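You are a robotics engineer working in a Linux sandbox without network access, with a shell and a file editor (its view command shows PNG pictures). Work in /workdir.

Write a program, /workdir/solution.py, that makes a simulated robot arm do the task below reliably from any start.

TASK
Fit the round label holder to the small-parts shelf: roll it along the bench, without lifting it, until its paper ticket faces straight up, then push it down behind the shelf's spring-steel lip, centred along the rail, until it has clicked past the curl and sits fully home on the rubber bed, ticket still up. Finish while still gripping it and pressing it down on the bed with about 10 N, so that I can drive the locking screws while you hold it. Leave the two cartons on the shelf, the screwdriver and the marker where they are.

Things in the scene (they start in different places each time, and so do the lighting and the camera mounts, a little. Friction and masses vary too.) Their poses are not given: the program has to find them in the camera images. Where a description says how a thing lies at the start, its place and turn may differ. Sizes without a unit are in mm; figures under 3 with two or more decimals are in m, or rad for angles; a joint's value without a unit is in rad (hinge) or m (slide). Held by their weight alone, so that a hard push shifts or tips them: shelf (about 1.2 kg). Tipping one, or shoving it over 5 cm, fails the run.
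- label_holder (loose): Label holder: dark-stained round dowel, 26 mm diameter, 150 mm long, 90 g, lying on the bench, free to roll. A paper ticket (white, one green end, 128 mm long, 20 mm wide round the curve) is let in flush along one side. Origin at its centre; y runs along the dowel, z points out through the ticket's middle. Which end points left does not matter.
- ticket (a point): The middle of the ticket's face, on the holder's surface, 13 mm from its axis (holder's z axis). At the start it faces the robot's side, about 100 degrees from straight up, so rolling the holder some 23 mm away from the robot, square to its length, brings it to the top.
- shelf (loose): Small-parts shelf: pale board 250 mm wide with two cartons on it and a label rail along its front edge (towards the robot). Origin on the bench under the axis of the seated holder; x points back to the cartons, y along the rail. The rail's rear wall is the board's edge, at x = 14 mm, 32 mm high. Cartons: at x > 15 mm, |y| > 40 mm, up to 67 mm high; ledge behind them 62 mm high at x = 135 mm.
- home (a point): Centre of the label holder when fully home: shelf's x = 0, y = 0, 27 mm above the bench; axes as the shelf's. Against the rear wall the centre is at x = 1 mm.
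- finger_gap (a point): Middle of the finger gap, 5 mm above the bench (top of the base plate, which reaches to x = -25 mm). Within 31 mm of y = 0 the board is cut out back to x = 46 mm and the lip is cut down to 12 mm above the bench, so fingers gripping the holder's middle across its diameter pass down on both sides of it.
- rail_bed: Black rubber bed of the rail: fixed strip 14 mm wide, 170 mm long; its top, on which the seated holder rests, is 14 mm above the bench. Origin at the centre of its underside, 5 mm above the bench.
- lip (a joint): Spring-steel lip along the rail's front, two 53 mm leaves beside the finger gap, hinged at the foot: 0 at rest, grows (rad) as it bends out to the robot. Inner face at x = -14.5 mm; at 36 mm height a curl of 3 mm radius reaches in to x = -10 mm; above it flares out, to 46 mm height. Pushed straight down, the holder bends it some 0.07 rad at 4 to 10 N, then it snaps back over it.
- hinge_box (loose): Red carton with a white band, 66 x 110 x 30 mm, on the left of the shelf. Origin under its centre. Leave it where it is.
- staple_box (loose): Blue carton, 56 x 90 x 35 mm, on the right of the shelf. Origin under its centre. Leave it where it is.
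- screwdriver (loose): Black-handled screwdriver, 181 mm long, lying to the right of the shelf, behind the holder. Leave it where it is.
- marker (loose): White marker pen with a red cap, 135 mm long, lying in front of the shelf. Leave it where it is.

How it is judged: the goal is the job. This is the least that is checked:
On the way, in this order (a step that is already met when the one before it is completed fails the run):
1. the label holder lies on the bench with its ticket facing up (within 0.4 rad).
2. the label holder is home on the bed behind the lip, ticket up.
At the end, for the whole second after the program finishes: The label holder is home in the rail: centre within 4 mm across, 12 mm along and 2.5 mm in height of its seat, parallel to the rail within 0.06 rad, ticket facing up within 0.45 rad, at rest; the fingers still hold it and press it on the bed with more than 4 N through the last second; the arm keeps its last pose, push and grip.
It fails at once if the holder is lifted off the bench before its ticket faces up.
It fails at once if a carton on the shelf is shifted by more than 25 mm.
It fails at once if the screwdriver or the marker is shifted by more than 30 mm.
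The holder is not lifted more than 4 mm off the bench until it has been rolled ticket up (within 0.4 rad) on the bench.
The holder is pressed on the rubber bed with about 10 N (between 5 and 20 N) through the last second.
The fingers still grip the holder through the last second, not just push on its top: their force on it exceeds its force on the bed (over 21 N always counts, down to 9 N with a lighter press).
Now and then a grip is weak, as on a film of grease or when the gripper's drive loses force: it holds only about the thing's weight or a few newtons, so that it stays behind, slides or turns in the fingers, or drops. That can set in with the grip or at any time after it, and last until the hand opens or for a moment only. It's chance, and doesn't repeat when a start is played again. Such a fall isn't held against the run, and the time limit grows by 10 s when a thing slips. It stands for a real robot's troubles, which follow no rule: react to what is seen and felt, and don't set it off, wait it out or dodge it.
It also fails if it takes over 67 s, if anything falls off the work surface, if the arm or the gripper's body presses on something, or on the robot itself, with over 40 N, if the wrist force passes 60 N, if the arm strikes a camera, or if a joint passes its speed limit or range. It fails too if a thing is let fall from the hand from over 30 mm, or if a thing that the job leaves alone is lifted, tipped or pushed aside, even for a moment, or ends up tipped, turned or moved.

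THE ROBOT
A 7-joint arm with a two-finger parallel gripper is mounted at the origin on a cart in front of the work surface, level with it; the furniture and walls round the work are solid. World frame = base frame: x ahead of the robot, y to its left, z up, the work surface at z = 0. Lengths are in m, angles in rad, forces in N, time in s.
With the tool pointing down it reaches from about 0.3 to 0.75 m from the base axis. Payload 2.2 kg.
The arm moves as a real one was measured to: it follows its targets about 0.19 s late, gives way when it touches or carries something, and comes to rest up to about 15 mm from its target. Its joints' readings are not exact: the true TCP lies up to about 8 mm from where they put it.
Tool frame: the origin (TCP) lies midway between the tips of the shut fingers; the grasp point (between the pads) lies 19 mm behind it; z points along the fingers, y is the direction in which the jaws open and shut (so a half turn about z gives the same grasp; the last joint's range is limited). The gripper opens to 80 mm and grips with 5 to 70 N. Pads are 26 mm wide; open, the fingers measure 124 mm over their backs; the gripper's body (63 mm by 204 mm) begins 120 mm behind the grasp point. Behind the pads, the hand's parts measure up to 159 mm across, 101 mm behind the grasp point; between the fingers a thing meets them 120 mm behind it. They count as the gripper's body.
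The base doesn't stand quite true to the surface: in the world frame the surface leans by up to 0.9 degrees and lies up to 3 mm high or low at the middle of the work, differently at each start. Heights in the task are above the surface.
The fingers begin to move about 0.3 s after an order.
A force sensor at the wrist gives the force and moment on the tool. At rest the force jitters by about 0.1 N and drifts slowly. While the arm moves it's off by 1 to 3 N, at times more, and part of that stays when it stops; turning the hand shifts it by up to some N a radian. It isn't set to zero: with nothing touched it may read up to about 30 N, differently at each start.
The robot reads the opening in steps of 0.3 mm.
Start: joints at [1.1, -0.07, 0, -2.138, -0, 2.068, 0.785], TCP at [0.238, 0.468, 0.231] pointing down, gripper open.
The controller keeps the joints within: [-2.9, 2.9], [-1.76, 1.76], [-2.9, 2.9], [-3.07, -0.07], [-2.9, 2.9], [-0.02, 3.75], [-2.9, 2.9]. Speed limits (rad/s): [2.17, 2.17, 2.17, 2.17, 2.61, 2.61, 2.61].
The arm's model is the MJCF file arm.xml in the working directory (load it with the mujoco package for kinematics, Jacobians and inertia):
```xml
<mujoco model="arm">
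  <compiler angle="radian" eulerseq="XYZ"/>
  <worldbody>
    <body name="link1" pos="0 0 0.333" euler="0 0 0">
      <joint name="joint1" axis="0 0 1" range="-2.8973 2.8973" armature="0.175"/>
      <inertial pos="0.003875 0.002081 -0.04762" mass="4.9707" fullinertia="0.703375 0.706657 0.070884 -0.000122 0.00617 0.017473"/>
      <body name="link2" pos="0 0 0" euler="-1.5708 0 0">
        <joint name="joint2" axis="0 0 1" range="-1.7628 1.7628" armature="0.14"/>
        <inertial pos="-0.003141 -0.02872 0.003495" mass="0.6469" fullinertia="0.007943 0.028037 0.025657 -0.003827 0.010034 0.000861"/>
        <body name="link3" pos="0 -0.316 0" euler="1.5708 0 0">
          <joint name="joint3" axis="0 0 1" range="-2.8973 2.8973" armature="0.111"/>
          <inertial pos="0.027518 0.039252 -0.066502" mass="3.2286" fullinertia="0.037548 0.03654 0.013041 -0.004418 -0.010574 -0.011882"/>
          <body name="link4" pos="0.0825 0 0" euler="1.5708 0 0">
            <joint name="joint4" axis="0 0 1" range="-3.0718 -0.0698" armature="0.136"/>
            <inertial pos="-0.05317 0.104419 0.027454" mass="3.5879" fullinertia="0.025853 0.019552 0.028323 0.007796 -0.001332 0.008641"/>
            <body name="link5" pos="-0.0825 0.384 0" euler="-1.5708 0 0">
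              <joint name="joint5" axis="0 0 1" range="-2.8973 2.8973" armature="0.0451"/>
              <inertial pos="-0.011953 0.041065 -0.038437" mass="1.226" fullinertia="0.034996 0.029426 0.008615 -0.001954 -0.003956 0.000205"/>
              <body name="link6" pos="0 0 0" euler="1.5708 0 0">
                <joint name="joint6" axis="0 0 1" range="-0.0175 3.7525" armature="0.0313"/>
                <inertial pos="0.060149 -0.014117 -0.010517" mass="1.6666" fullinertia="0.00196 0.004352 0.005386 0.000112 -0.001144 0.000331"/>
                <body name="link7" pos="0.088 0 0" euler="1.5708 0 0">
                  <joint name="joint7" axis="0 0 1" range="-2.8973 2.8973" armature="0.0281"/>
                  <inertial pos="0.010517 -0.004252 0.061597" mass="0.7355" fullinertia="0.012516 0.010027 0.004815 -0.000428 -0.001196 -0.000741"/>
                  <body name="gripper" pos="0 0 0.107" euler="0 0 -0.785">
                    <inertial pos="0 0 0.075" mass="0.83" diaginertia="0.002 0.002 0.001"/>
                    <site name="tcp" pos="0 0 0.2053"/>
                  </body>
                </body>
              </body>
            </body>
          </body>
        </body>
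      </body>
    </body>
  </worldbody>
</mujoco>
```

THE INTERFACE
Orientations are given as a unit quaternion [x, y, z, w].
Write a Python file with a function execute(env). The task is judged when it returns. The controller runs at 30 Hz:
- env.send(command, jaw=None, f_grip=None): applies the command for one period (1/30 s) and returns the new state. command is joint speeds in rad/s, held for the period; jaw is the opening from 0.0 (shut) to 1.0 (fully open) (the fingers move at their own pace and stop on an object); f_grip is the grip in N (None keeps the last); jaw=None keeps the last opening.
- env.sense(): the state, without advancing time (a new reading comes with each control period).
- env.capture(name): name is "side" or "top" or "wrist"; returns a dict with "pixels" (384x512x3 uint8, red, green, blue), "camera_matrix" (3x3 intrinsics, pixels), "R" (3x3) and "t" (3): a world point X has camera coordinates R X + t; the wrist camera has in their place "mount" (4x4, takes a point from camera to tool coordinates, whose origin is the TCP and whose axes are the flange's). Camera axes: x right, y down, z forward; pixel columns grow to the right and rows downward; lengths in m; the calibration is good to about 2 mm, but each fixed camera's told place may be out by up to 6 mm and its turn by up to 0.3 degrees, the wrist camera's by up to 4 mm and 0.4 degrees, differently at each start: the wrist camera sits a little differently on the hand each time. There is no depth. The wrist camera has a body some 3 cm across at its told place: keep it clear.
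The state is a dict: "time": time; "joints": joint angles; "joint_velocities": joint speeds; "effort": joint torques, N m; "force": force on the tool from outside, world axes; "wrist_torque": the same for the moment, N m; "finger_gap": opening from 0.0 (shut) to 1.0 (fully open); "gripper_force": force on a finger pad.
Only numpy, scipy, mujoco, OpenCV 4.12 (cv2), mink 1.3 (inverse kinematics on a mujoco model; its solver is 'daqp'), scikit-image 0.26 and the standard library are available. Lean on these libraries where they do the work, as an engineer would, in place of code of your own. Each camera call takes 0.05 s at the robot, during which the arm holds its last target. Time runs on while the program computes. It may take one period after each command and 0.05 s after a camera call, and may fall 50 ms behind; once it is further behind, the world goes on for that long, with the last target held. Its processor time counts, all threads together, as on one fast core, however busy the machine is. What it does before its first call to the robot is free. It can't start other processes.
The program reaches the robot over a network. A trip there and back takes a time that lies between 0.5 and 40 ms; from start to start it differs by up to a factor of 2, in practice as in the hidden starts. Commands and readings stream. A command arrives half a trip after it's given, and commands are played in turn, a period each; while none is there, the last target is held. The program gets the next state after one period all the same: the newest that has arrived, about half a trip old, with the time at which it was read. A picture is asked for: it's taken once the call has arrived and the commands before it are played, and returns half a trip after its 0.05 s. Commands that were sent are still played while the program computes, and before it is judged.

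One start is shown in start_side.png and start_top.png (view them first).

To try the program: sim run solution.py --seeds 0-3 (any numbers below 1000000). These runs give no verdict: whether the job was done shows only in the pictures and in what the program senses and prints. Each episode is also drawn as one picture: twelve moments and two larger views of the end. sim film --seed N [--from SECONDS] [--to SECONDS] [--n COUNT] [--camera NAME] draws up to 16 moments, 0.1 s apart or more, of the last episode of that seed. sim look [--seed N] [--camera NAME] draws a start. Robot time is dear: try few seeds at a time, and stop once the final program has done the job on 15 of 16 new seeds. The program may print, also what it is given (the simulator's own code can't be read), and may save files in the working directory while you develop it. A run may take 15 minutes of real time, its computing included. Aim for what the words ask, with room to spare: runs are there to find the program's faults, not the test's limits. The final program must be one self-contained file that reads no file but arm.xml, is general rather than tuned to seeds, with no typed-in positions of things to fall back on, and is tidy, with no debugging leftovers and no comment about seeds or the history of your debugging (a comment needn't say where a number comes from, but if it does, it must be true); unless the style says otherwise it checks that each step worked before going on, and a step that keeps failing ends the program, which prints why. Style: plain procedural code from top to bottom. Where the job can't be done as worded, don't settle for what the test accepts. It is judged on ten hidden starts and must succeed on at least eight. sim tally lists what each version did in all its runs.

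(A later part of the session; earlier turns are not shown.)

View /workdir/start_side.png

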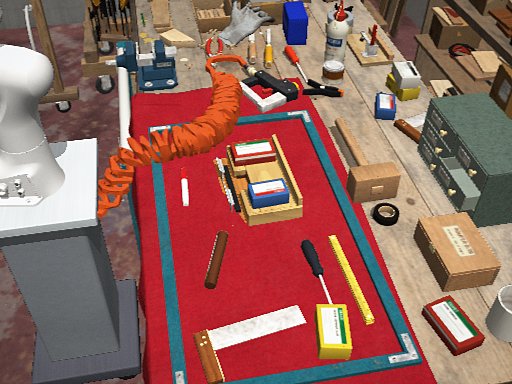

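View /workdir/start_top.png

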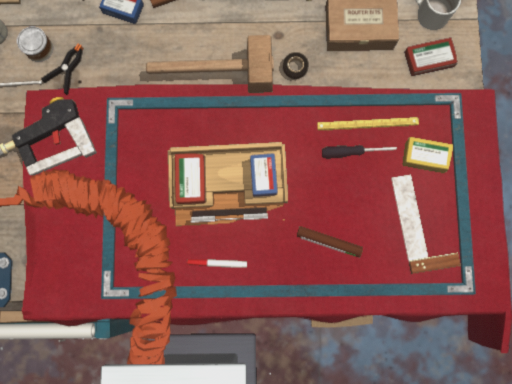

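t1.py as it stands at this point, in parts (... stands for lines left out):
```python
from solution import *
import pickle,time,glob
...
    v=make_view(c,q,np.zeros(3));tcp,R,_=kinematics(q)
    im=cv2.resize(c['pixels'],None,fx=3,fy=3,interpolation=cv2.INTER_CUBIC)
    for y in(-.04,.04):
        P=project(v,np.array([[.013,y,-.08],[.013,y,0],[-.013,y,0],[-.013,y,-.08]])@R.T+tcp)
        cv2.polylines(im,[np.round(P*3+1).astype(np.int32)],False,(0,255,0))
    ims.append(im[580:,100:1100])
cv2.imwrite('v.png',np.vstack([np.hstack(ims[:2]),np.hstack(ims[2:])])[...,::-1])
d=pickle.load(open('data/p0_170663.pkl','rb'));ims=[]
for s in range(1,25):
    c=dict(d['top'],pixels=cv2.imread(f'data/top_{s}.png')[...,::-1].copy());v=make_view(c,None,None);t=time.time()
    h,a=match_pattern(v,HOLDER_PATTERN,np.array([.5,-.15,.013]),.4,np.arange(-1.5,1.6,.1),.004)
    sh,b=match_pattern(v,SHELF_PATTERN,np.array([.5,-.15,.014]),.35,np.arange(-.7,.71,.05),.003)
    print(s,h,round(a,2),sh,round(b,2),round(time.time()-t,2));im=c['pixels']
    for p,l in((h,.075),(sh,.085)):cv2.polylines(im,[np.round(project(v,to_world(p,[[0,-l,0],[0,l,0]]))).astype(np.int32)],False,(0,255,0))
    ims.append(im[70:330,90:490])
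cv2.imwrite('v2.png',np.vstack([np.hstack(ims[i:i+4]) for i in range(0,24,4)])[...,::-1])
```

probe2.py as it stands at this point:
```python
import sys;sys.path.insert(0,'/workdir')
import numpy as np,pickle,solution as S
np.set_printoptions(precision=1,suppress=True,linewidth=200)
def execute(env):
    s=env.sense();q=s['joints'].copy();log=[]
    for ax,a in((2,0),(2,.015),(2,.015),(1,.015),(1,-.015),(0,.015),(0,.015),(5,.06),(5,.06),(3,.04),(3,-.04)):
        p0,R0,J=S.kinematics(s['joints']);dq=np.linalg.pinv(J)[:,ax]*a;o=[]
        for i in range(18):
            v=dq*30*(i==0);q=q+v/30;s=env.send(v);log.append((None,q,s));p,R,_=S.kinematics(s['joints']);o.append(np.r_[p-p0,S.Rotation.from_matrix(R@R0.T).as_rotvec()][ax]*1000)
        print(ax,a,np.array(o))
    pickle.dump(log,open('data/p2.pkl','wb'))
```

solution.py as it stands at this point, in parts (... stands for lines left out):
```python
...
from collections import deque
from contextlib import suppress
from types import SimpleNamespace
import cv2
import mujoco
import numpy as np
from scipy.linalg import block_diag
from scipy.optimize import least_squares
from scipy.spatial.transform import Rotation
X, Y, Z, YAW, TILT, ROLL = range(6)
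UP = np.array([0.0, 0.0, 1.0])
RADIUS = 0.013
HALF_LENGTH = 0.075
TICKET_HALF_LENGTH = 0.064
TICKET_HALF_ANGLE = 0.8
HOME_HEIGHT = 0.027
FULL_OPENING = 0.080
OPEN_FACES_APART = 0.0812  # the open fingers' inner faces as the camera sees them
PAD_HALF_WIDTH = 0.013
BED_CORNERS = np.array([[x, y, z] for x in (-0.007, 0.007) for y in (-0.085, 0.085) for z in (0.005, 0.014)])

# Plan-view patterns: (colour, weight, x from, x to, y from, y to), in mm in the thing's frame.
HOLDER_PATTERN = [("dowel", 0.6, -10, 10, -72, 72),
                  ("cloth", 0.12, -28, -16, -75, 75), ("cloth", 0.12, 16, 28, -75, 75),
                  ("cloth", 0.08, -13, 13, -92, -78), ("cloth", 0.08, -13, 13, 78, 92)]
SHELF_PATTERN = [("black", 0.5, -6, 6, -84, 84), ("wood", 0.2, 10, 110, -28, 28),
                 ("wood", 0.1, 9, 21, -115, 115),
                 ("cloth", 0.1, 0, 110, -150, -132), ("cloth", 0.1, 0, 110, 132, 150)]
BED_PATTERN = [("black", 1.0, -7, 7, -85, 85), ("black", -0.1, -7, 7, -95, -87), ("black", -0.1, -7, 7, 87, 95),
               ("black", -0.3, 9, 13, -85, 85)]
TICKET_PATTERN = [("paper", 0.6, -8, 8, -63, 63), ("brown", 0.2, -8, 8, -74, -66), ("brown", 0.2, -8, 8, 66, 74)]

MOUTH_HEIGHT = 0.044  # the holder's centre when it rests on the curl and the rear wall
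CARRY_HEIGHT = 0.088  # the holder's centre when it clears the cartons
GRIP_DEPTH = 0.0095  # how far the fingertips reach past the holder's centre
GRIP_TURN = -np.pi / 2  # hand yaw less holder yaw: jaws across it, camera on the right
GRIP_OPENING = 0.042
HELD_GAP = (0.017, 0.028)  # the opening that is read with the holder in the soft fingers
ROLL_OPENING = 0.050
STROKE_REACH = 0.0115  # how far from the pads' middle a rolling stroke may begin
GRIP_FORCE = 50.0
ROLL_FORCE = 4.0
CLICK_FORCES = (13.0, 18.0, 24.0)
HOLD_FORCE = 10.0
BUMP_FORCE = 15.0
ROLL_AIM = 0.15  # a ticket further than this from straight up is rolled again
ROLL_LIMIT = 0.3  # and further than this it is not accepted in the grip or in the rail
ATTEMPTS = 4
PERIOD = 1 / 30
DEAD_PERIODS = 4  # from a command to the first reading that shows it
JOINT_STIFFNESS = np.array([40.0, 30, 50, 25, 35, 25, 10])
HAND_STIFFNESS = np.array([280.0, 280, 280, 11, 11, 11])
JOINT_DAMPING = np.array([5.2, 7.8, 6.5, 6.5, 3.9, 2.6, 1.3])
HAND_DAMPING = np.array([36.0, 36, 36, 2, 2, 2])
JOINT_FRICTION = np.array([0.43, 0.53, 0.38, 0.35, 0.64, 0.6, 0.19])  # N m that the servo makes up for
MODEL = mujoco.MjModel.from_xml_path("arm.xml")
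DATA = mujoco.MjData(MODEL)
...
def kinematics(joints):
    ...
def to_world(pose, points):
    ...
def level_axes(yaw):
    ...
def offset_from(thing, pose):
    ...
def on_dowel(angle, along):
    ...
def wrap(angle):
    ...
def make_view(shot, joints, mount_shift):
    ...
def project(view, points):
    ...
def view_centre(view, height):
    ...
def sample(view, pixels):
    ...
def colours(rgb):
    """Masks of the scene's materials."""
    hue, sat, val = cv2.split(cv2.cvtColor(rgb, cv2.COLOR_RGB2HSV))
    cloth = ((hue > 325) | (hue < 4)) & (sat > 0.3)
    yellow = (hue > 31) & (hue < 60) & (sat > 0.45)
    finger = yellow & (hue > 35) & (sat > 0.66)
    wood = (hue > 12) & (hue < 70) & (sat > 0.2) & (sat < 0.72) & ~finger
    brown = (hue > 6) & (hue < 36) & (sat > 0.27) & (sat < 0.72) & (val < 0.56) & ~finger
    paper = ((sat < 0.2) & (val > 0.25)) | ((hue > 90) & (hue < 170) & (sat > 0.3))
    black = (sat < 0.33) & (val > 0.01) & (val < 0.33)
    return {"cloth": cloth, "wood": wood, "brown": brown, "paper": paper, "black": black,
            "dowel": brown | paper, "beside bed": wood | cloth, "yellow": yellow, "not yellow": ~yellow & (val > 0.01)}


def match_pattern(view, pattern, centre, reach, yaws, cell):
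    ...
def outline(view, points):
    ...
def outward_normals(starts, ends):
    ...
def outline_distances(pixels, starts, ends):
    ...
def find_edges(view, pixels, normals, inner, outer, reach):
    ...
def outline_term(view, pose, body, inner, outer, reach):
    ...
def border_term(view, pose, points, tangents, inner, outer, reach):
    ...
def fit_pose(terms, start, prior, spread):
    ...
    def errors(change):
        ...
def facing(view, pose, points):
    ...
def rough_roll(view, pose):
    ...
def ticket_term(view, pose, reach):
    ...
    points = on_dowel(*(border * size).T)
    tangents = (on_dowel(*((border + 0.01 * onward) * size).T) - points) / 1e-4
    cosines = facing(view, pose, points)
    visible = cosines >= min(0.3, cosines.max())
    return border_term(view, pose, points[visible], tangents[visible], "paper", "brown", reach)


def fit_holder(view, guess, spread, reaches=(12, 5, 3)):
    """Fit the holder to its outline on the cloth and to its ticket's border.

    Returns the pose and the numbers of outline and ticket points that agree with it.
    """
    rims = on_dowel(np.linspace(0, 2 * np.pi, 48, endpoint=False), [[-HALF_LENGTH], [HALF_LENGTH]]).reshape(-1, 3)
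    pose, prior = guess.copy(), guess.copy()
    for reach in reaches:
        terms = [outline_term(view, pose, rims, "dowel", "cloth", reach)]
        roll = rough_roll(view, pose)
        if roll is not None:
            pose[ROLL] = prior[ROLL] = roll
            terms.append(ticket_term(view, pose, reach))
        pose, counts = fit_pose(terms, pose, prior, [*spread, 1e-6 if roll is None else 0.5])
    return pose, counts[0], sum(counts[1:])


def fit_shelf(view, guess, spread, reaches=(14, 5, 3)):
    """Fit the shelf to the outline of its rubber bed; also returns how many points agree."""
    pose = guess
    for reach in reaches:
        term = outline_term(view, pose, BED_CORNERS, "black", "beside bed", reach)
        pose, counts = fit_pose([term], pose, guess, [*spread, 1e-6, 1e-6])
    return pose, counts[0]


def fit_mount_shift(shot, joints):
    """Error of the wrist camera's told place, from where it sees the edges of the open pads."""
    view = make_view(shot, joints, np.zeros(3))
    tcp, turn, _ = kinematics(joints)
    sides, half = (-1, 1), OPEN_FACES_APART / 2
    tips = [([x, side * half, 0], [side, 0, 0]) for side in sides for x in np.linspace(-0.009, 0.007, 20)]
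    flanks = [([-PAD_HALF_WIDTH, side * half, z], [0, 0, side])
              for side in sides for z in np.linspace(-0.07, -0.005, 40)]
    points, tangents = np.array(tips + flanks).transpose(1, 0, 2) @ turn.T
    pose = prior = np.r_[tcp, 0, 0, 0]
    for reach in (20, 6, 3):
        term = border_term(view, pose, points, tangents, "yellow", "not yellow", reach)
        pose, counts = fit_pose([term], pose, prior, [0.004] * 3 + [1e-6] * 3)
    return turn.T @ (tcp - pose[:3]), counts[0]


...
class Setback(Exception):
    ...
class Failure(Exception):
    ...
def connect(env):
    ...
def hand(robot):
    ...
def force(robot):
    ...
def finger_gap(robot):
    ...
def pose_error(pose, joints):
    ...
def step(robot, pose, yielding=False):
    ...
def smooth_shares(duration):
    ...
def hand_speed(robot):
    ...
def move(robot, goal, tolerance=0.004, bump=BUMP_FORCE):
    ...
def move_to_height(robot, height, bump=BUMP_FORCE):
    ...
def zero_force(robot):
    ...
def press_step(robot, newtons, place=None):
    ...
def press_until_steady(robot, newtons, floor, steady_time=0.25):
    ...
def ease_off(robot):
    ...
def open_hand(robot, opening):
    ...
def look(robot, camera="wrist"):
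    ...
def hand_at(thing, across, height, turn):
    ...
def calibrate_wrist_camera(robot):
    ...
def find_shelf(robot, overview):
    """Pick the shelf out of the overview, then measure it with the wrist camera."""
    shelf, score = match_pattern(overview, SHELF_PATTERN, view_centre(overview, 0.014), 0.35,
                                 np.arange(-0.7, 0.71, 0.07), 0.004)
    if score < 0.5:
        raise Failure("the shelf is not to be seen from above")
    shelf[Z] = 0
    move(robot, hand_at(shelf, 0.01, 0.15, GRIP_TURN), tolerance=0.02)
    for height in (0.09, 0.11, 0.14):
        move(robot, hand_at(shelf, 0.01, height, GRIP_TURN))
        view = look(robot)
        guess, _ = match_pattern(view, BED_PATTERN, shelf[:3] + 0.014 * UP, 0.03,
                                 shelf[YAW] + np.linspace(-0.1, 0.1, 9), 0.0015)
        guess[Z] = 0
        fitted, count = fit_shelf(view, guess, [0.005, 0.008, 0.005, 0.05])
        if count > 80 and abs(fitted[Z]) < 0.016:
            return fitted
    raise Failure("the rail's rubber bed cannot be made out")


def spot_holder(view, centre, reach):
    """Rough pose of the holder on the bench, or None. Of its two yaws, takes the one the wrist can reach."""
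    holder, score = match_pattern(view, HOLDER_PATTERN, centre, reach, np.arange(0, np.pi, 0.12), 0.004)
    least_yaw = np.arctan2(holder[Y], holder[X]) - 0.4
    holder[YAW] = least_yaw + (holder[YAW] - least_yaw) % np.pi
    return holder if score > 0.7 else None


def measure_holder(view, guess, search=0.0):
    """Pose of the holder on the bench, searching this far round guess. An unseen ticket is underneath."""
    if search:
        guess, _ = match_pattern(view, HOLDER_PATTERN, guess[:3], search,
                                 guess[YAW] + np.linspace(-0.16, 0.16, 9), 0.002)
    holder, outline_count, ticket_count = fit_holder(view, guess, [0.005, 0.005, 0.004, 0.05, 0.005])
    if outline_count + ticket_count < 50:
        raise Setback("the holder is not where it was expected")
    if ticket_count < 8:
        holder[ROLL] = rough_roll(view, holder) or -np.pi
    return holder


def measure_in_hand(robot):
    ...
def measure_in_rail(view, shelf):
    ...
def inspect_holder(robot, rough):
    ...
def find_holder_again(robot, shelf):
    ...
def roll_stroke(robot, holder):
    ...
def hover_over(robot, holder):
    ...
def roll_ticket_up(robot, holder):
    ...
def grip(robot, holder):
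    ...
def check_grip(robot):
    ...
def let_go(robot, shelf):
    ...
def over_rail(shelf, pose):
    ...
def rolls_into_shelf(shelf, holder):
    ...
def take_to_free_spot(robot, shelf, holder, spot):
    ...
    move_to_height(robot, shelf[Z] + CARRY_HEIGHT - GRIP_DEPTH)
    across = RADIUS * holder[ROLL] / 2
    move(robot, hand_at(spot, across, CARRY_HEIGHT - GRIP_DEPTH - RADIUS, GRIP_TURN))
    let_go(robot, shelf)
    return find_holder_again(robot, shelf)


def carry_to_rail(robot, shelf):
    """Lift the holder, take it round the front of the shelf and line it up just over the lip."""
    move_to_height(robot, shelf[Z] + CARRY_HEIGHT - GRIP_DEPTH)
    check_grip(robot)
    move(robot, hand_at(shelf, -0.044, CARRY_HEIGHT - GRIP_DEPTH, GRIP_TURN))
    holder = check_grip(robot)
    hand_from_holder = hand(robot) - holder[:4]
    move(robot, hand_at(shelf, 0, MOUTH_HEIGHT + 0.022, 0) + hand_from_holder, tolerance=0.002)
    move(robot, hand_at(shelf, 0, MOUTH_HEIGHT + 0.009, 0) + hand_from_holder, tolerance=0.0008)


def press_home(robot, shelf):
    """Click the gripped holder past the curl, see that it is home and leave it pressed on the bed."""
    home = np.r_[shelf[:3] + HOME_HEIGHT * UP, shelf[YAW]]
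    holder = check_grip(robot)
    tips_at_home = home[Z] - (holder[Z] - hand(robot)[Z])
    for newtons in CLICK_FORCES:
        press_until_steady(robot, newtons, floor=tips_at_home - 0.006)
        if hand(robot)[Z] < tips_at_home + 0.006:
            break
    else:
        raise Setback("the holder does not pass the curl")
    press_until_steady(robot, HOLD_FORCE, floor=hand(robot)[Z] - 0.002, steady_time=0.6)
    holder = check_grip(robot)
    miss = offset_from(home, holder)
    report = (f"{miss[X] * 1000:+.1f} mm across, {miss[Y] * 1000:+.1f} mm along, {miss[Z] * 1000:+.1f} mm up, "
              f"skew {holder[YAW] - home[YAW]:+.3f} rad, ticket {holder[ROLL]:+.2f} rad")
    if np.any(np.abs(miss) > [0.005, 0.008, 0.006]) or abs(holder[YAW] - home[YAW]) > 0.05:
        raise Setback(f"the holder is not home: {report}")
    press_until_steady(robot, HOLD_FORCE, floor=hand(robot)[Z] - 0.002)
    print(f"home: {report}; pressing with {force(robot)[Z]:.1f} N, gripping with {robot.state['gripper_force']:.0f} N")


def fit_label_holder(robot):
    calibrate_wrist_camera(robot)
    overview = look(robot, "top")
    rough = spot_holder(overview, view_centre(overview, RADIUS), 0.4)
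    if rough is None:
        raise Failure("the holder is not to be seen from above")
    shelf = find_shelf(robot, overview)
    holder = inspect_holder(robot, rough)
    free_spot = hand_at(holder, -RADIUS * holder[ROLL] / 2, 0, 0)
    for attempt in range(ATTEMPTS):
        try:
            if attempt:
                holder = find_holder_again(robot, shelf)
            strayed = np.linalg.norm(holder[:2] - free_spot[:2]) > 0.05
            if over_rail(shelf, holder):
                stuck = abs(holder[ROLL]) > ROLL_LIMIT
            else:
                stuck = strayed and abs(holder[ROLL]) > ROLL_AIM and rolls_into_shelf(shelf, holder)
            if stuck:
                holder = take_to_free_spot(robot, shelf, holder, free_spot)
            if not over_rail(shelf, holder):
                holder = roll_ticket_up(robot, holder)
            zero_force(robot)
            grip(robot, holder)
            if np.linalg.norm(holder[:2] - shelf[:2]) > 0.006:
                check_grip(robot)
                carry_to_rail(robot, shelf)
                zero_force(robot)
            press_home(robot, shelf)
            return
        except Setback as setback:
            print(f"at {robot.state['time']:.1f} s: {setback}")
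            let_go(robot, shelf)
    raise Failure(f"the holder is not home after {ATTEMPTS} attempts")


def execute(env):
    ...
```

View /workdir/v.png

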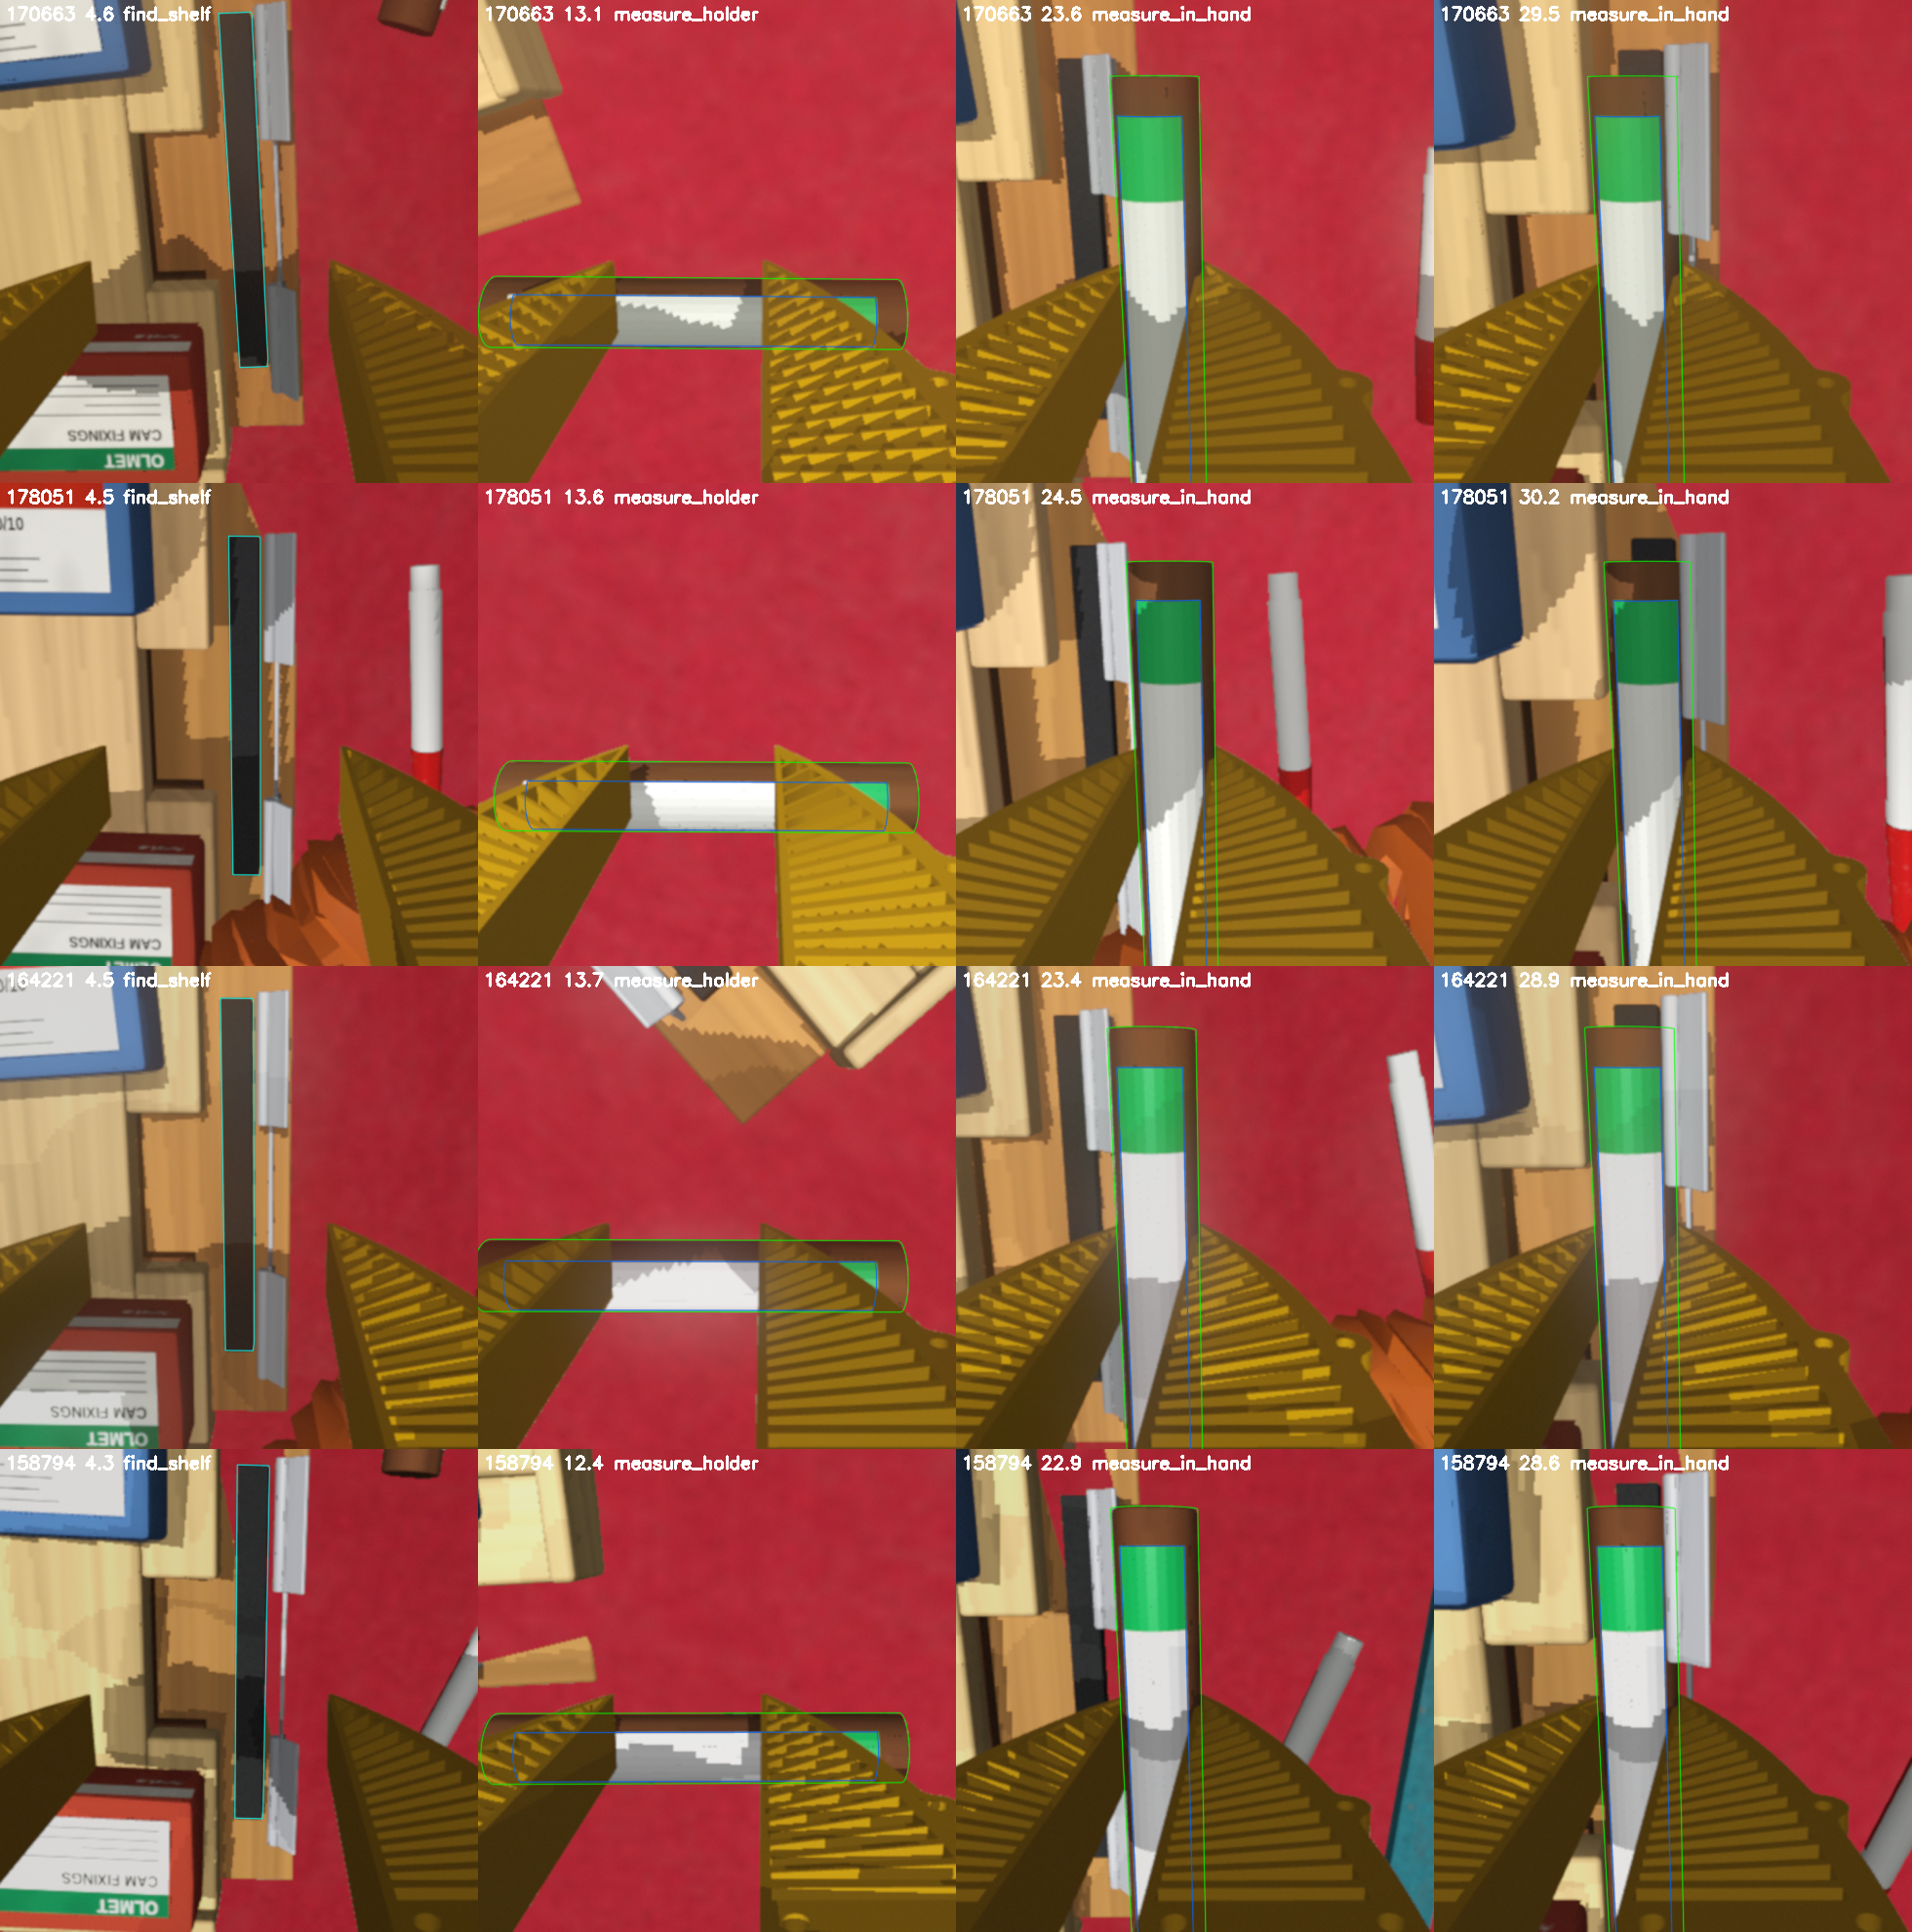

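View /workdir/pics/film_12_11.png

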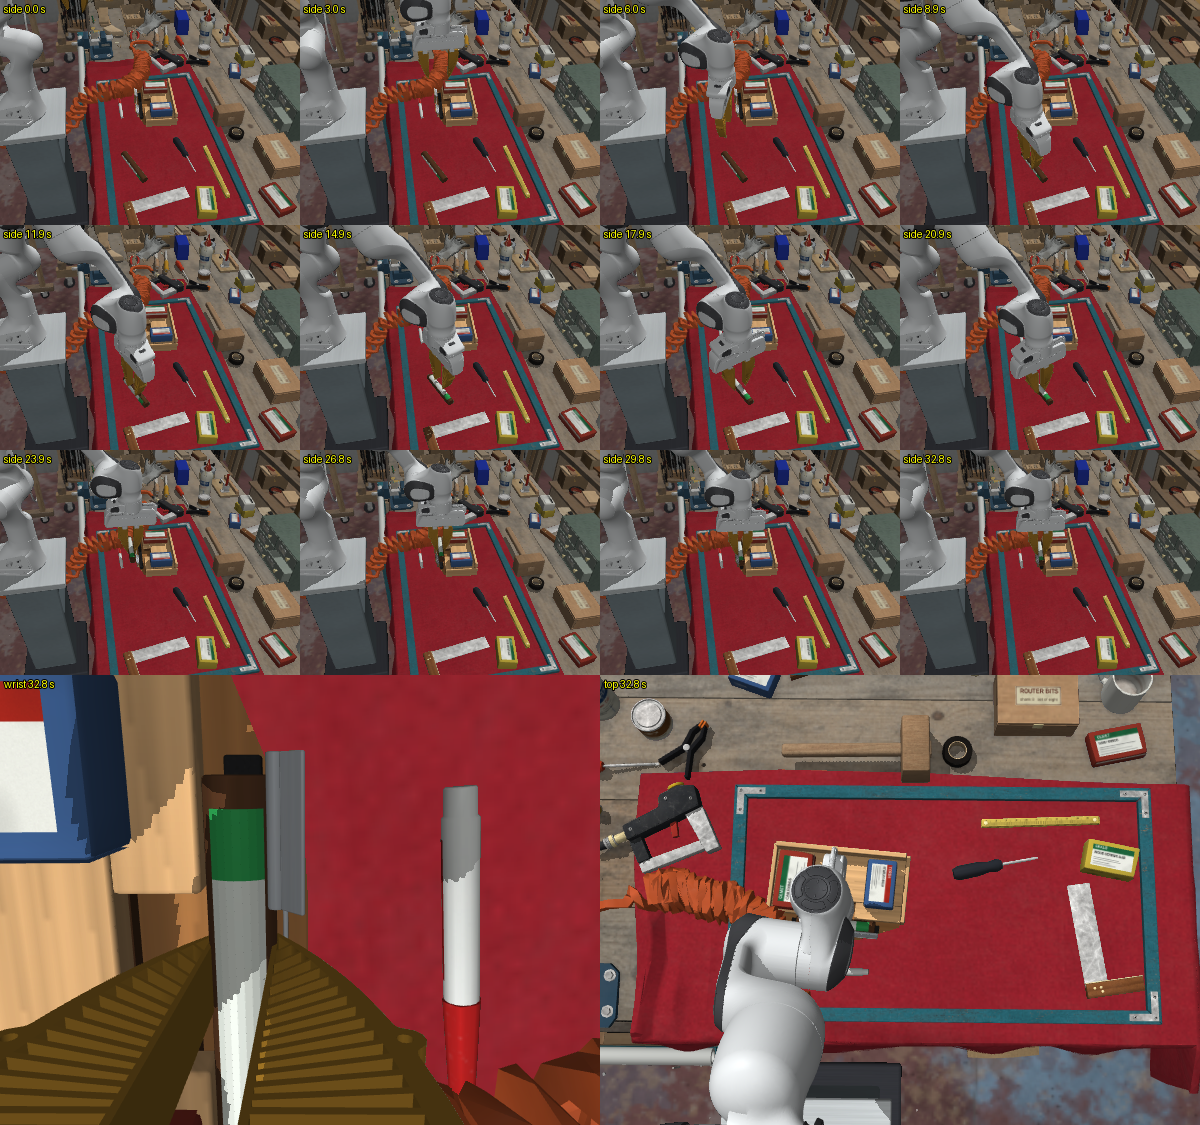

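```bash
cd /workdir; cp solution.py sol_a.py; python - <<'E'
s=open('solution.py').read()
def rep(a,b):
    global s
    assert a in s,a
    s=s.replace(a,b)
def between(a,b,new):
    global s
    i=s.index(a);j=s.index(b,i) if b else len(s);s=s[:i]+new+s[j:]
rep("(hue > 6) & (hue < 36) & (sat > 0.27) & (sat < 0.72) & (val < 0.56)","(hue > 4) & (hue < 38) & (sat > 0.22) & (sat < 0.72) & (val < 0.66)")
rep("black = (sat < 0.33) & (val > 0.01) & (val < 0.33)","black = (sat < 0.45) & (val > 0.01) & (val < 0.38)")
between("def fit_shelf(","def fit_mount_shift",'''def fit_shelf(view, guess, spread):
    """Fit the shelf to its rubber bed.

    Returns the pose and the numbers of points that agree with it on the outline and on the poorer end.
    """
    ends = [(np.linspace([-0.005, end * 0.085, 0.014], [0.005, end * 0.085, 0.014], 10), np.tile([end, 0, 0], (10, 1)))
            for end in (-1, 1)]
    pose = guess
    for reach in (12, 5, 3):
        terms = [outline_term(view, pose, BED_CORNERS, "black", "beside bed", min(reach, 6))]
        terms += [border_term(view, pose, *end, "black", "beside bed", reach) for end in ends]
        pose, counts = fit_pose(terms, pose, guess, [*spread, 1e-6, 1e-6])
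    return pose, counts[0], min(counts[1:])


''')
between("    shelf[Z] = 0\n    move","def spot_holder",'''    shelf[Z] = 0
    viewpoint = np.r_[to_world(shelf, [0.008, -0.015, 0]), shelf[YAW]]
    move(robot, hand_at(viewpoint, 0, 0.15, GRIP_TURN), tolerance=0.02)
    for height, end_points in ((0.09, 4), (0.13, 4), (0.11, 0)):  # in the end, one end of the bed may stay hidden
        move(robot, hand_at(viewpoint, 0, height, GRIP_TURN))
        view = look(robot)
        guess, _ = match_pattern(view, BED_PATTERN, shelf[:3] + 0.014 * UP, 0.03,
                                 shelf[YAW] + np.linspace(-0.1, 0.1, 11), 0.0015)
        guess[Z] = 0
        fitted, outline_count, end_count = fit_shelf(view, guess, [0.005, 0.008, 0.005, 0.05])
        if outline_count > 70 and end_count >= end_points and abs(fitted[Z]) < 0.016:
            return fitted
    raise Failure("the rail's rubber bed cannot be made out")


''')
rep("def fit_holder(view, guess, spread, reaches=(12, 5, 3)):","def fit_holder(view, guess, spread):");rep("for reach in reaches:","for reach in (12, 5, 3):")
open('solution.py','w').write(s)
E
cat > t5.py <<'E'
import pickle,glob,sys,cv2,numpy as np,solution as S
from multiprocessing import Pool
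np.set_printoptions(precision=1,suppress=True,linewidth=200)
def haze(a):return lambda i:(1-a)*i+a*cv2.GaussianBlur(i,(0,0),25)
V={'none':lambda i:i,'haze.12':haze(.12),'haze.25':haze(.25),'dark':lambda i:i*.7,'bright':lambda i:(i*1.25).clip(0,1),'warm':lambda i:(i*np.float32([1.06,1,.92])).clip(0,1),'cool':lambda i:(i*np.float32([.94,1,1.08])).clip(0,1)}
F=[(f[9:15],x) for f in sorted(glob.glob('data/run_*')) for x in pickle.load(open(f,'rb'))[1]]
def run(k):
    out={}
    for tag,(name,who,t,rgb,eye,M,g,a,p,h) in F:
        v=S.SimpleNamespace(rgb=V[k](rgb.astype(np.float32)/255).astype(np.float32),eye=eye,matrix=M)
        if name=='fit_shelf':
            g,_=S.match_pattern(v,S.BED_PATTERN,np.r_[g[:2]+.007,.014],.03,g[3]+np.linspace(-.1,.1,11),.0015);g[2]=0
        q,*n=getattr(S,name)(v,g,*a);out.setdefault(who,[]).append((np.abs(q-p)*1000,n,tag))
    return '\n'.join(f"{k:8} {w:16} {np.max([x[0] for x in o],0)} min n {np.min([x[1] for x in o],0)} worst z {max(o,key=lambda x:x[0][2])[2]}" for w,o in out.items())
print('\n'.join(Pool(4).map(run,V)))
d=pickle.load(open('data/p0_170663.pkl','rb'));o=[]
for s in range(1,25):
    c=dict(d['top'],pixels=cv2.imread(f'data/top_{s}.png')[...,::-1].copy());v=S.make_view(c,None,None)
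    f=lambda:S.match_pattern(v,S.HOLDER_PATTERN,S.view_centre(v,.013),.4,np.arange(0,np.pi,.12),.004)
    g=lambda:S.match_pattern(v,S.SHELF_PATTERN,S.view_centre(v,.014),.35,np.arange(-.7,.71,.07),.004)
    h,a=f();sh,b=g()
    for p,l in((h,.08),(sh,.09)):cv2.polylines(v.rgb,[np.round(S.project(v,S.to_world(p,[[0,-l,0],[0,l,0]]))).astype(np.int32)],False,(.7,.2,.25),18)
    o.append((a,f()[1],b,g()[1]))
print((np.array(o).T*100).astype(int))
E
OMP_NUM_THREADS=1 python t5.py
```

```text
none     find_shelf       [0.1 0.  0.6 0.3 0.  0. ] min n [183  10] worst z 164221
none     measure_holder   [0.  0.1 0.9 1.9 7.1 4.4] min n [117  24] worst z 158794
none     measure_in_hand  [ 0.1  0.1  0.8  2.   8.1 17.5] min n [ 0 69] worst z 178051
haze.12  find_shelf       [0.1 0.  0.6 0.3 0.  0. ] min n [183  10] worst z 164221
haze.12  measure_holder   [ 0.1  0.1  0.8  3.4 11.9 68.7] min n [116  24] worst z 158794
haze.12  measure_in_hand  [ 0.   0.1  0.5  1.4  8.8 10.5] min n [ 0 65] worst z 170663
haze.25  find_shelf       [0.3 1.4 1.9 0.5 0.  0. ] min n [168   0] worst z 164221
haze.25  measure_holder   [  0.1   0.2   0.7   4.4  17.9 317.1] min n [115   0] worst z 158794
haze.25  measure_in_hand  [ 0.   0.1  0.7  1.3  8.9 10.8] min n [ 0 60] worst z 170663
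dark     find_shelf       [0.1 0.  0.6 0.3 0.  0. ] min n [183  10] worst z 164221
dark     measure_holder   [0.  0.1 0.9 1.9 7.1 4.4] min n [117  24] worst z 158794
dark     measure_in_hand  [ 0.1  0.1  0.8  2.   8.1 17.5] min n [ 0 69] worst z 178051
bright   find_shelf       [0.1 0.1 0.5 0.5 0.  0. ] min n [183  10] worst z 164221
bright   measure_holder   [ 0.2  0.3  0.3  6.5 19.  10.3] min n [114  24] worst z 178051
bright   measure_in_hand  [ 0.   0.1  0.6  2.2  7.5 17.3] min n [ 0 69] worst z 178051
warm     find_shelf       [0.1 0.  0.6 0.5 0.  0. ] min n [155  10] worst z 164221
warm     measure_holder   [ 0.2  0.1  0.7  1.8  8.7 44.9] min n [121  26] worst z 170663
warm     measure_in_hand  [ 0.1  0.2  0.7  3.1 12.5 18.3] min n [ 0 74] worst z 164028
cool     find_shelf       [0.1 0.  0.6 0.2 0.  0. ] min n [184  10] worst z 164221
cool     measure_holder   [0.1 0.1 0.9 1.4 6.6 7.2] min n [113  24] worst z 158794
cool     measure_in_hand  [  0.3   0.2   4.7   1.5  28.2 141.6] min n [ 0 12] worst z 170663
[[98 98 97 99 99 98 99 98 98 97 98 99 99 98 97 98 99 97 97 98 98 99 96 99]
 [87 88 88 87 88 88 87 88 88 87 88 88 87 87 86 87 87 87 87 88 87 87 87 87]
 [76 75 76 72 73 72 73 71 72 73 74 73 71 73 69 71 75 75 74 80 74 71 78 73]
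 [64 60 60 66 62 59 60 60 61 58 68 63 58 56 60 58 66 60 62 58 68 65 62 61]]
```

```bash
cd /workdir; python - <<'E'
s=open('solution.py').read()
def rep(a,b):
    global s
    assert a in s,a
    s=s.replace(a,b)
def between(a,b,new):
    global s
    i=s.index(a);j=s.index(b,i) if b else len(s);s=s[:i]+new+s[j:]
between("HOLDER_PATTERN =","BED_PATTERN =",'''HOLDER_PATTERN = [("dowel", 0.4, -9, 9, -72, 72), ("brown", 0.14, -7, 7, -71, -67), ("brown", 0.14, -7, 7, 67, 71),
                  ("cloth", 0.1, -28, -16, -75, 75), ("cloth", 0.1, 16, 28, -75, 75),
                  ("cloth", 0.06, -13, 13, -92, -79), ("cloth", 0.06, -13, 13, 79, 92)]
SHELF_PATTERN = [("black", 0.35, -5, 5, -84, 84), ("wood", 0.2, 10, 110, -28, 28), ("wood", 0.1, 12, 20, -115, 115),
                 ("paper", 0.05, -16, -10, -84, -34), ("paper", 0.05, -16, -10, 34, 84),
                 ("cloth", 0.15, -50, -31, -120, 60), ("cloth", 0.05, 0, 110, -150, -132),
                 ("cloth", 0.05, 0, 110, 132, 150)]
''')
rep("paper = ((sat < 0.2) & (val > 0.25)) | ((hue > 90) & (hue < 170) & (sat > 0.3))","paper = ((sat < 0.28) & (val > 0.25) & ~brown) | ((hue > 90) & (hue < 170) & (sat > 0.28))")
open('solution.py','w').write(s)
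E
OMP_NUM_THREADS=1 python t5.py
cat > faults.py <<'E'
import sys;sys.path.insert(0,'/workdir')
import numpy as np,dev,solution as S
def make(kind):
    st={}
    def inside(n):
        f=sys._getframe()
        while f:
            if f.f_code.co_name==n:return f
            f=f.f_back
    def fault(r,jaw,f):
        if st.get('done'):return jaw,f
        c=inside('carry_to_rail');t=r.state['time']
        if 't' not in st:
            o=S.offset_from(c.f_locals['shelf'],r.pose) if c else None
            if c and 'o' not in st:st['o']=o
            if (kind=='lift' and c and o[2]>.006) or (kind=='carry' and c and abs(o[1])<.75*abs(st['o'][1])) or (kind=='front' and c and abs(o[1])<.003) or (kind=='lip' and c and abs(o[1])<.01 and o[2]<.077 and o[0]>-.04) or (kind=='press' and inside('press_home') and S.force(r)[2]>.7):st['t']=t;print('FAULT',kind,t)
        if 't' in st:
            if jaw>.1 or (kind!='press' and t>st['t']+.45):st['done']=1
            else:
                return (.0258 if kind=='press' else .0275)/.08,f
        return jaw,f
    def execute(env):
        st.clear();dev.FAULT=fault;dev.TMAX=64;dev.execute(env)
    return execute
E
for k in lift carry front lip press; do printf "import sys;sys.path.insert(0,'/workdir')\nimport faults\nexecute=faults.make('$k')\n" > f_$k.py; done
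```

```text
none     find_shelf       [0.1 0.  0.6 0.3 0.  0. ] min n [183  10] worst z 164221
none     measure_holder   [0.1 0.1 0.9 1.9 7.3 5.3] min n [117  24] worst z 158794
none     measure_in_hand  [ 0.1  0.1  0.8  2.   8.1 17.5] min n [ 0 69] worst z 178051
haze.12  find_shelf       [0.1 0.  0.6 0.3 0.  0. ] min n [183  10] worst z 164221
haze.12  measure_holder   [ 0.1  0.1  0.8  3.4 11.9 63.1] min n [116  24] worst z 158794
haze.12  measure_in_hand  [ 0.   0.1  0.5  1.4  8.1 10.5] min n [ 0 65] worst z 170663
haze.25  find_shelf       [0.3 1.4 1.9 0.5 0.  0. ] min n [168   0] worst z 164221
haze.25  measure_holder   [ 0.1  0.2  0.8  4.7 18.2 70.6] min n [115  24] worst z 164221
haze.25  measure_in_hand  [ 0.1  0.1  0.7  1.3  8.9 12.6] min n [ 0 60] worst z 170663
dark     find_shelf       [0.1 0.  0.6 0.3 0.  0. ] min n [183  10] worst z 164221
dark     measure_holder   [0.  0.1 0.9 1.9 7.1 5.4] min n [117  24] worst z 158794
dark     measure_in_hand  [ 0.1  0.1  0.8  2.   8.1 17.5] min n [ 0 69] worst z 178051
bright   find_shelf       [0.1 0.1 0.5 0.5 0.  0. ] min n [183  10] worst z 164221
bright   measure_holder   [ 0.2  0.3  0.3  6.5 19.  10.3] min n [112  24] worst z 178051
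bright   measure_in_hand  [ 0.   0.1  0.7  2.3  7.9 17.5] min n [ 0 69] worst z 178051
warm     find_shelf       [0.1 0.  0.6 0.5 0.  0. ] min n [155  10] worst z 164221
warm     measure_holder   [ 0.2  0.1  0.7  1.6  8.1 45.4] min n [122  26] worst z 170663
warm     measure_in_hand  [ 0.1  0.2  0.7  3.1 12.5 18.3] min n [ 0 74] worst z 164028
cool     find_shelf       [0.1 0.  0.6 0.2 0.  0. ] min n [184  10] worst z 164221
cool     measure_holder   [0.1 0.1 0.9 1.5 6.6 9.8] min n [113  24] worst z 158794
cool     measure_in_hand  [  0.3   0.2   4.7   1.5  28.2 141.2] min n [ 0 12] worst z 170663
[[99 99 96 99 99 99 99 99 96 96 99 98 99 99 98 98 99 95 95 96 96 99 97 99]
 [77 74 74 72 71 76 75 74 77 74 78 75 74 74 75 74 79 76 77 80 74 69 79 76]
 [91 94 95 91 91 91 95 90 90 90 92 93 92 89 88 90 92 93 93 93 91 87 92 92]
 [70 72 78 65 65 59 81 60 65 56 65 63 67 57 60 79 68 76 67 67 66 74 61 82]]
```

```bash
cd /workdir; python - <<'E'
s=open('solution.py').read()
s=s.replace("return holder if score > 0.7 else None","return holder if score > 0.78 else None").replace("if score < 0.5:","if score < 0.65:")
s=s.replace("if outline_count + ticket_count < 50:","if outline_count + ticket_count < 60 or abs(holder[Z] - guess[Z]) > 0.02:")
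open('solution.py','w').write(s)
E
sim run f_lift.py --seeds 2; sim run f_carry.py --seeds 3; sim run f_press.py --seeds 4
```

```text
seed 2: ran (53.31 s, 0.58 s of it while the program computed)
  peaks (forces smoothed over 0.04 s; joint_speed as a share of its limit): {'wrist_N': 11.27, 'joint_speed': 0.73}
  printed:
      4.6 find_shelf [ 511.2 -142.6    1.   -59.1    0.    -0. ] (185, 10) rel [-12.4   3.5 -92.1]
      7.0 measure_holder [  459.2  -410.8    10.     -9.     -0.2 -1673.2] (191, 52) rel [ 61.9  -3.4 -83.4]
      8.3 measure_holder [  459.7  -410.8    11.1   -10.7    -1.  -1642.4] (187, 37) rel [ 11.5  -1.7 -27. ]
      13.4 measure_holder [ 482.1 -412.6   10.6  -14.     6.8  -25.6] (147, 30) rel [-10.4  -0.4 -12.1]
      16.7 measure_holder [ 481.3 -413.4   10.2   -7.1   21.   -14.2] (211, 112) rel [ -2.5  -2.9 -37.8]
    on the bench: ticket -0.01 rad from straight up
      20.7 measure_in_hand [ 481.7 -412.     9.4   -5.8   18.5  -26. ] (144, 82) rel [0.1 1.5 8.4]
    at 20.7 s: the grip has lost its force
      24.6 measure_holder [ 478.6 -415.4   11.1  -13.4    2.5  -52. ] (151, 118) rel [  -1.4    0.2 -129.8]
      26.1 measure_holder [ 480.7 -413.1    9.7   -8.7   19.7  -41.4] (207, 112) rel [  3.1   2.4 -42.7]
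    on the bench: ticket -0.04 rad from straight up
      30.2 measure_in_hand [ 481.1 -412.4    9.1   -8.1   13.4  -38.1] (146, 82) rel [ 0.2 -0.4  8.7]
    FAULT lift 30.4333
      31.4 measure_in_hand [ 480.5 -418.5   70.7   -9.1    7.2 -206.9] (71, 22) rel [-1.8 -4.7 -5.5]
    at 31.4 s: the ticket is not to be seen between the fingers
      34.0 measure_holder [ 481.2 -423.1   11.3  -12.     0.9  -70.5] (158, 123) rel [   1.   -10.4 -126.3]
      35.9 measure_holder [ 483.4 -420.8    9.7   -5.7   20.5  -68.7] (209, 112) rel [  4.6   3.4 -39.9]
    on the bench: ticket -0.07 rad from straight up
      39.2 measure_in_hand [ 483.6 -420.     9.2   -5.9   12.   -58.7] (145, 81) rel [0.2 0.3 8.6]
      41.0 measure_in_hand [ 485.4 -421.1   87.4   -5.1   12.1  -60.1] (144, 82) rel [0.2 0.3 8.6]
      43.0 measure_in_hand [ 467.7 -142.6   89.9  -57.6   14.9  -90. ] (68, 80) rel [ 0.2  0.3 11.3]
      45.1 measure_in_hand [ 510.7 -143.4   54.   -58.9    9.   -73.1] (0, 81) rel [ 0.   0.2 11.1]
      50.8 measure_in_hand [ 512.1 -142.9   28.7  -58.5   -2.7  -99.2] (0, 66) rel [ 0.  -0.  12.1]
    home: +0.9 mm across, -0.3 mm along, +0.8 mm up, skew +0.001 rad, ticket -0.10 rad; pressing with 10.4 N, gripping with 50 N
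    tag 159826 mount [ 3.7  0.4 -1.9]
    after [ 0.2  0.8 10.4] [ 0.2  0.8 10.4]
seed 2 drawn, picture: /workdir/pics/film_13_2.png
1 run
seed 3: ran (55.43 s, 0.45 s of it while the program computed)
  peaks (forces smoothed over 0.04 s; joint_speed as a share of its limit): {'wrist_N': 31.44, 'joint_speed': 0.72}
  printed:
      4.6 find_shelf [ 529.1 -148.7   -1.9  141.7    0.    -0. ] (185, 10) rel [ -7.2  12.7 -94.8]
      7.1 measure_holder [  476.9  -320.7     8.6   544.8    -0.4 -1687.5] (192, 53) rel [ 67.1  -1.7 -85.1]
      9.1 measure_holder [  478.2  -320.5     9.9   548.3   -15.7 -1642.1] (205, 36) rel [ 12.2  -0.9 -24.1]
      13.8 measure_holder [ 498.4 -310.1    9.2  545.6    2.8  -13.8] (141, 35) rel [-10.8  -0.3 -13.2]
      17.1 measure_holder [ 498.5 -310.8    8.9  552.1   13.8  -10.9] (216, 112) rel [ -2.8  -1.9 -37.9]
    on the bench: ticket -0.01 rad from straight up
      20.9 measure_in_hand [ 498.7 -310.2    8.4  553.4   -0.4   -3.3] (150, 84) rel [0.3 0.6 8.5]
      22.3 measure_in_hand [ 499.2 -311.5   82.   556.1    3.7    3.4] (149, 84) rel [0.2 0.8 9. ]
    FAULT carry 22.7917
    at 23.8 s: the holder slipped out of the fingers
      26.3 measure_holder [ 491.7 -206.8   11.3  250.6   -1.   -99.8] (141, 121) rel [  -6.4  -50.9 -124.6]
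      27.8 measure_holder [ 491.5 -204.1    9.6  253.8    4.6 -101.7] (194, 112) rel [  1.9   2.3 -42.8]
    on the bench: ticket -0.10 rad from straight up
    at 30.7 s: the hand met something on its way
      34.0 measure_holder [ 490.4 -206.6    9.7  250.1    0.8  -92.5] (158, 114) rel [  -5.9   -1.6 -127.7]
      35.5 measure_holder [ 491.6 -204.2    9.5  254.3    6.1 -102.4] (212, 112) rel [  1.7   1.5 -41. ]
    on the bench: ticket -0.10 rad from straight up
      39.4 measure_in_hand [ 492.6 -203.1    8.9  256.1    1.   -82.8] (148, 82) rel [0.2 1.4 8.7]
      40.8 measure_in_hand [ 493.1 -203.8   82.   255.4    2.9  -78.6] (147, 81) rel [0.3 1.4 8.8]
      41.9 measure_in_hand [ 485.5 -154.6   84.8  140.5    9.   -83.9] (120, 81) rel [0.3 1.4 8.9]
      45.2 measure_in_hand [ 530.6 -148.2   56.1  144.9  -15.1 -112.1] (51, 81) rel [ 0.1  1.7 10.8]
      52.9 measure_in_hand [ 529.  -148.6   24.7  145.3   -3.1  -57.1] (0, 81) rel [ 0.   1.6 11.7]
    home: -0.1 mm across, +0.1 mm along, -0.4 mm up, skew +0.004 rad, ticket -0.06 rad; pressing with 10.5 N, gripping with 50 N
    tag 169155 mount [0.8 0.9 1.4]
    after [ 2.9  2.1 10.4] [ 3.   2.  10.2]
seed 3 drawn, picture: /workdir/pics/film_14_3.png
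1 run
seed 4: ran (66.36 s, 0.34 s of it while the program computed)
  peaks (forces smoothed over 0.04 s; joint_speed as a share of its limit): {'wrist_N': 5.53, 'joint_speed': 0.73}
  printed:
      4.5 find_shelf [ 548.  -104.1    1.8  -54.5    0.    -0. ] (185, 10) rel [ -2.9   4.2 -91. ]
      7.0 measure_holder [  397.6  -378.5    16.6   -32.3    -0.6 -1669.5] (197, 53) rel [ 75.6  -2.3 -76.4]
      8.3 measure_holder [  398.3  -379.2    17.8   -33.9   -15.2 -1650.3] (190, 35) rel [ 12.1  -1.8 -25.8]
      13.2 measure_holder [ 422.  -382.1   16.5  -37.6    0.5   88.2] (101, 50) rel [-10.5  -0.7 -13. ]
      14.0 measure_holder [ 421.1 -382.3   16.1  -41.3   17.8   63.2] (101, 52) rel [-10.4  -0.8 -13.3]
      14.8 measure_holder [ 419.  -381.6   17.   -39.6   17.9 -161.4] (154, 30) rel [ -7.5  -0.7 -12.7]
      17.0 measure_holder [ 418.3 -381.2   17.2  -37.9   16.5 -224.2] (176, 60) rel [  2.6   0.3 -24.5]
      21.3 measure_holder [ 422.8 -381.2   17.1  -38.6   17.6  159.2] (173, 71) rel [ -2.6   0.  -12.8]
      22.2 measure_holder [ 419.  -381.3   16.9  -38.9   18.3 -173.7] (178, 51) rel [  1.2   0.2 -12.8]
      23.1 measure_holder [ 421.7 -381.7   16.8  -41.3   20.2   58.5] (143, 72) rel [ -1.6  -0.1 -13.1]
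      26.4 measure_holder [ 421.4 -382.6   16.6  -30.3    6.9   79.5] (184, 112) rel [ -2.2  -4.  -37.6]
    on the bench: ticket +0.08 rad from straight up
      30.4 measure_in_hand [ 421.4 -381.8   14.8  -25.4  -17.6  127.8] (113, 71) rel [0.  0.5 7.4]
      31.7 measure_in_hand [ 422.2 -383.6   84.3  -24.7  -21.6  130.7] (106, 73) rel [0.1 0.5 7.5]
      33.7 measure_in_hand [ 502.9 -103.3   89.5  -54.    -1.7   67.9] (64, 87) rel [ 0.1  0.6 10.6]
      36.8 measure_in_hand [ 548.2 -104.5   54.8  -60.2  -14.4   75.8] (0, 87) rel [ 0.   0.4 10.4]
    FAULT press 37.2583
    at 39.3 s: the fingers sank too far while pressing
      41.5 measure_in_rail [ 549.  -105.6   45.7  -52.5   -0.4  438. ] (0, 56) rel [  2.    0.5 -27.3]
      41.5 measure_in_rail [ 549.  -105.4   31.2  -52.4    0.2  547.6] (0, 72) rel [  2.    0.7 -41.8]
      53.3 measure_holder [ 409.8 -380.9   16.5  -37.     2.6  509.8] (156, 65) rel [  -3.    -2.4 -123. ]
      55.4 measure_holder [ 410.7 -378.7   17.5  -36.5    6.4  580.6] (92, 83) rel [ -2.3   2.4 -26.2]
      58.9 measure_holder [ 404.7 -377.7   16.8  -40.1   14.8    3.2] (148, 72) rel [  4.7   1.7 -13. ]
      62.2 measure_holder [ 405.1 -378.8   16.8  -34.     6.    57.7] (186, 112) rel [ -2.   -4.3 -37.5]
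    on the bench: ticket +0.06 rad from straight up
    Traceback (most recent call last):
      File "/workdir/dev.py", line 11, in send
        if R['r'].state['time']>TMAX: raise RuntimeError('tmax')
                                      ^^^^^^^^^^^^^^^^^^^^^^^^^^
    RuntimeError: tmax
    
    tag 167713 mount [ 0.2  0.9 -3.5]
    after [-0.1  0.   0.4] [0.3 0.1 0.2]
seed 4 drawn, picture: /workdir/pics/film_15_4.png
1 run
```

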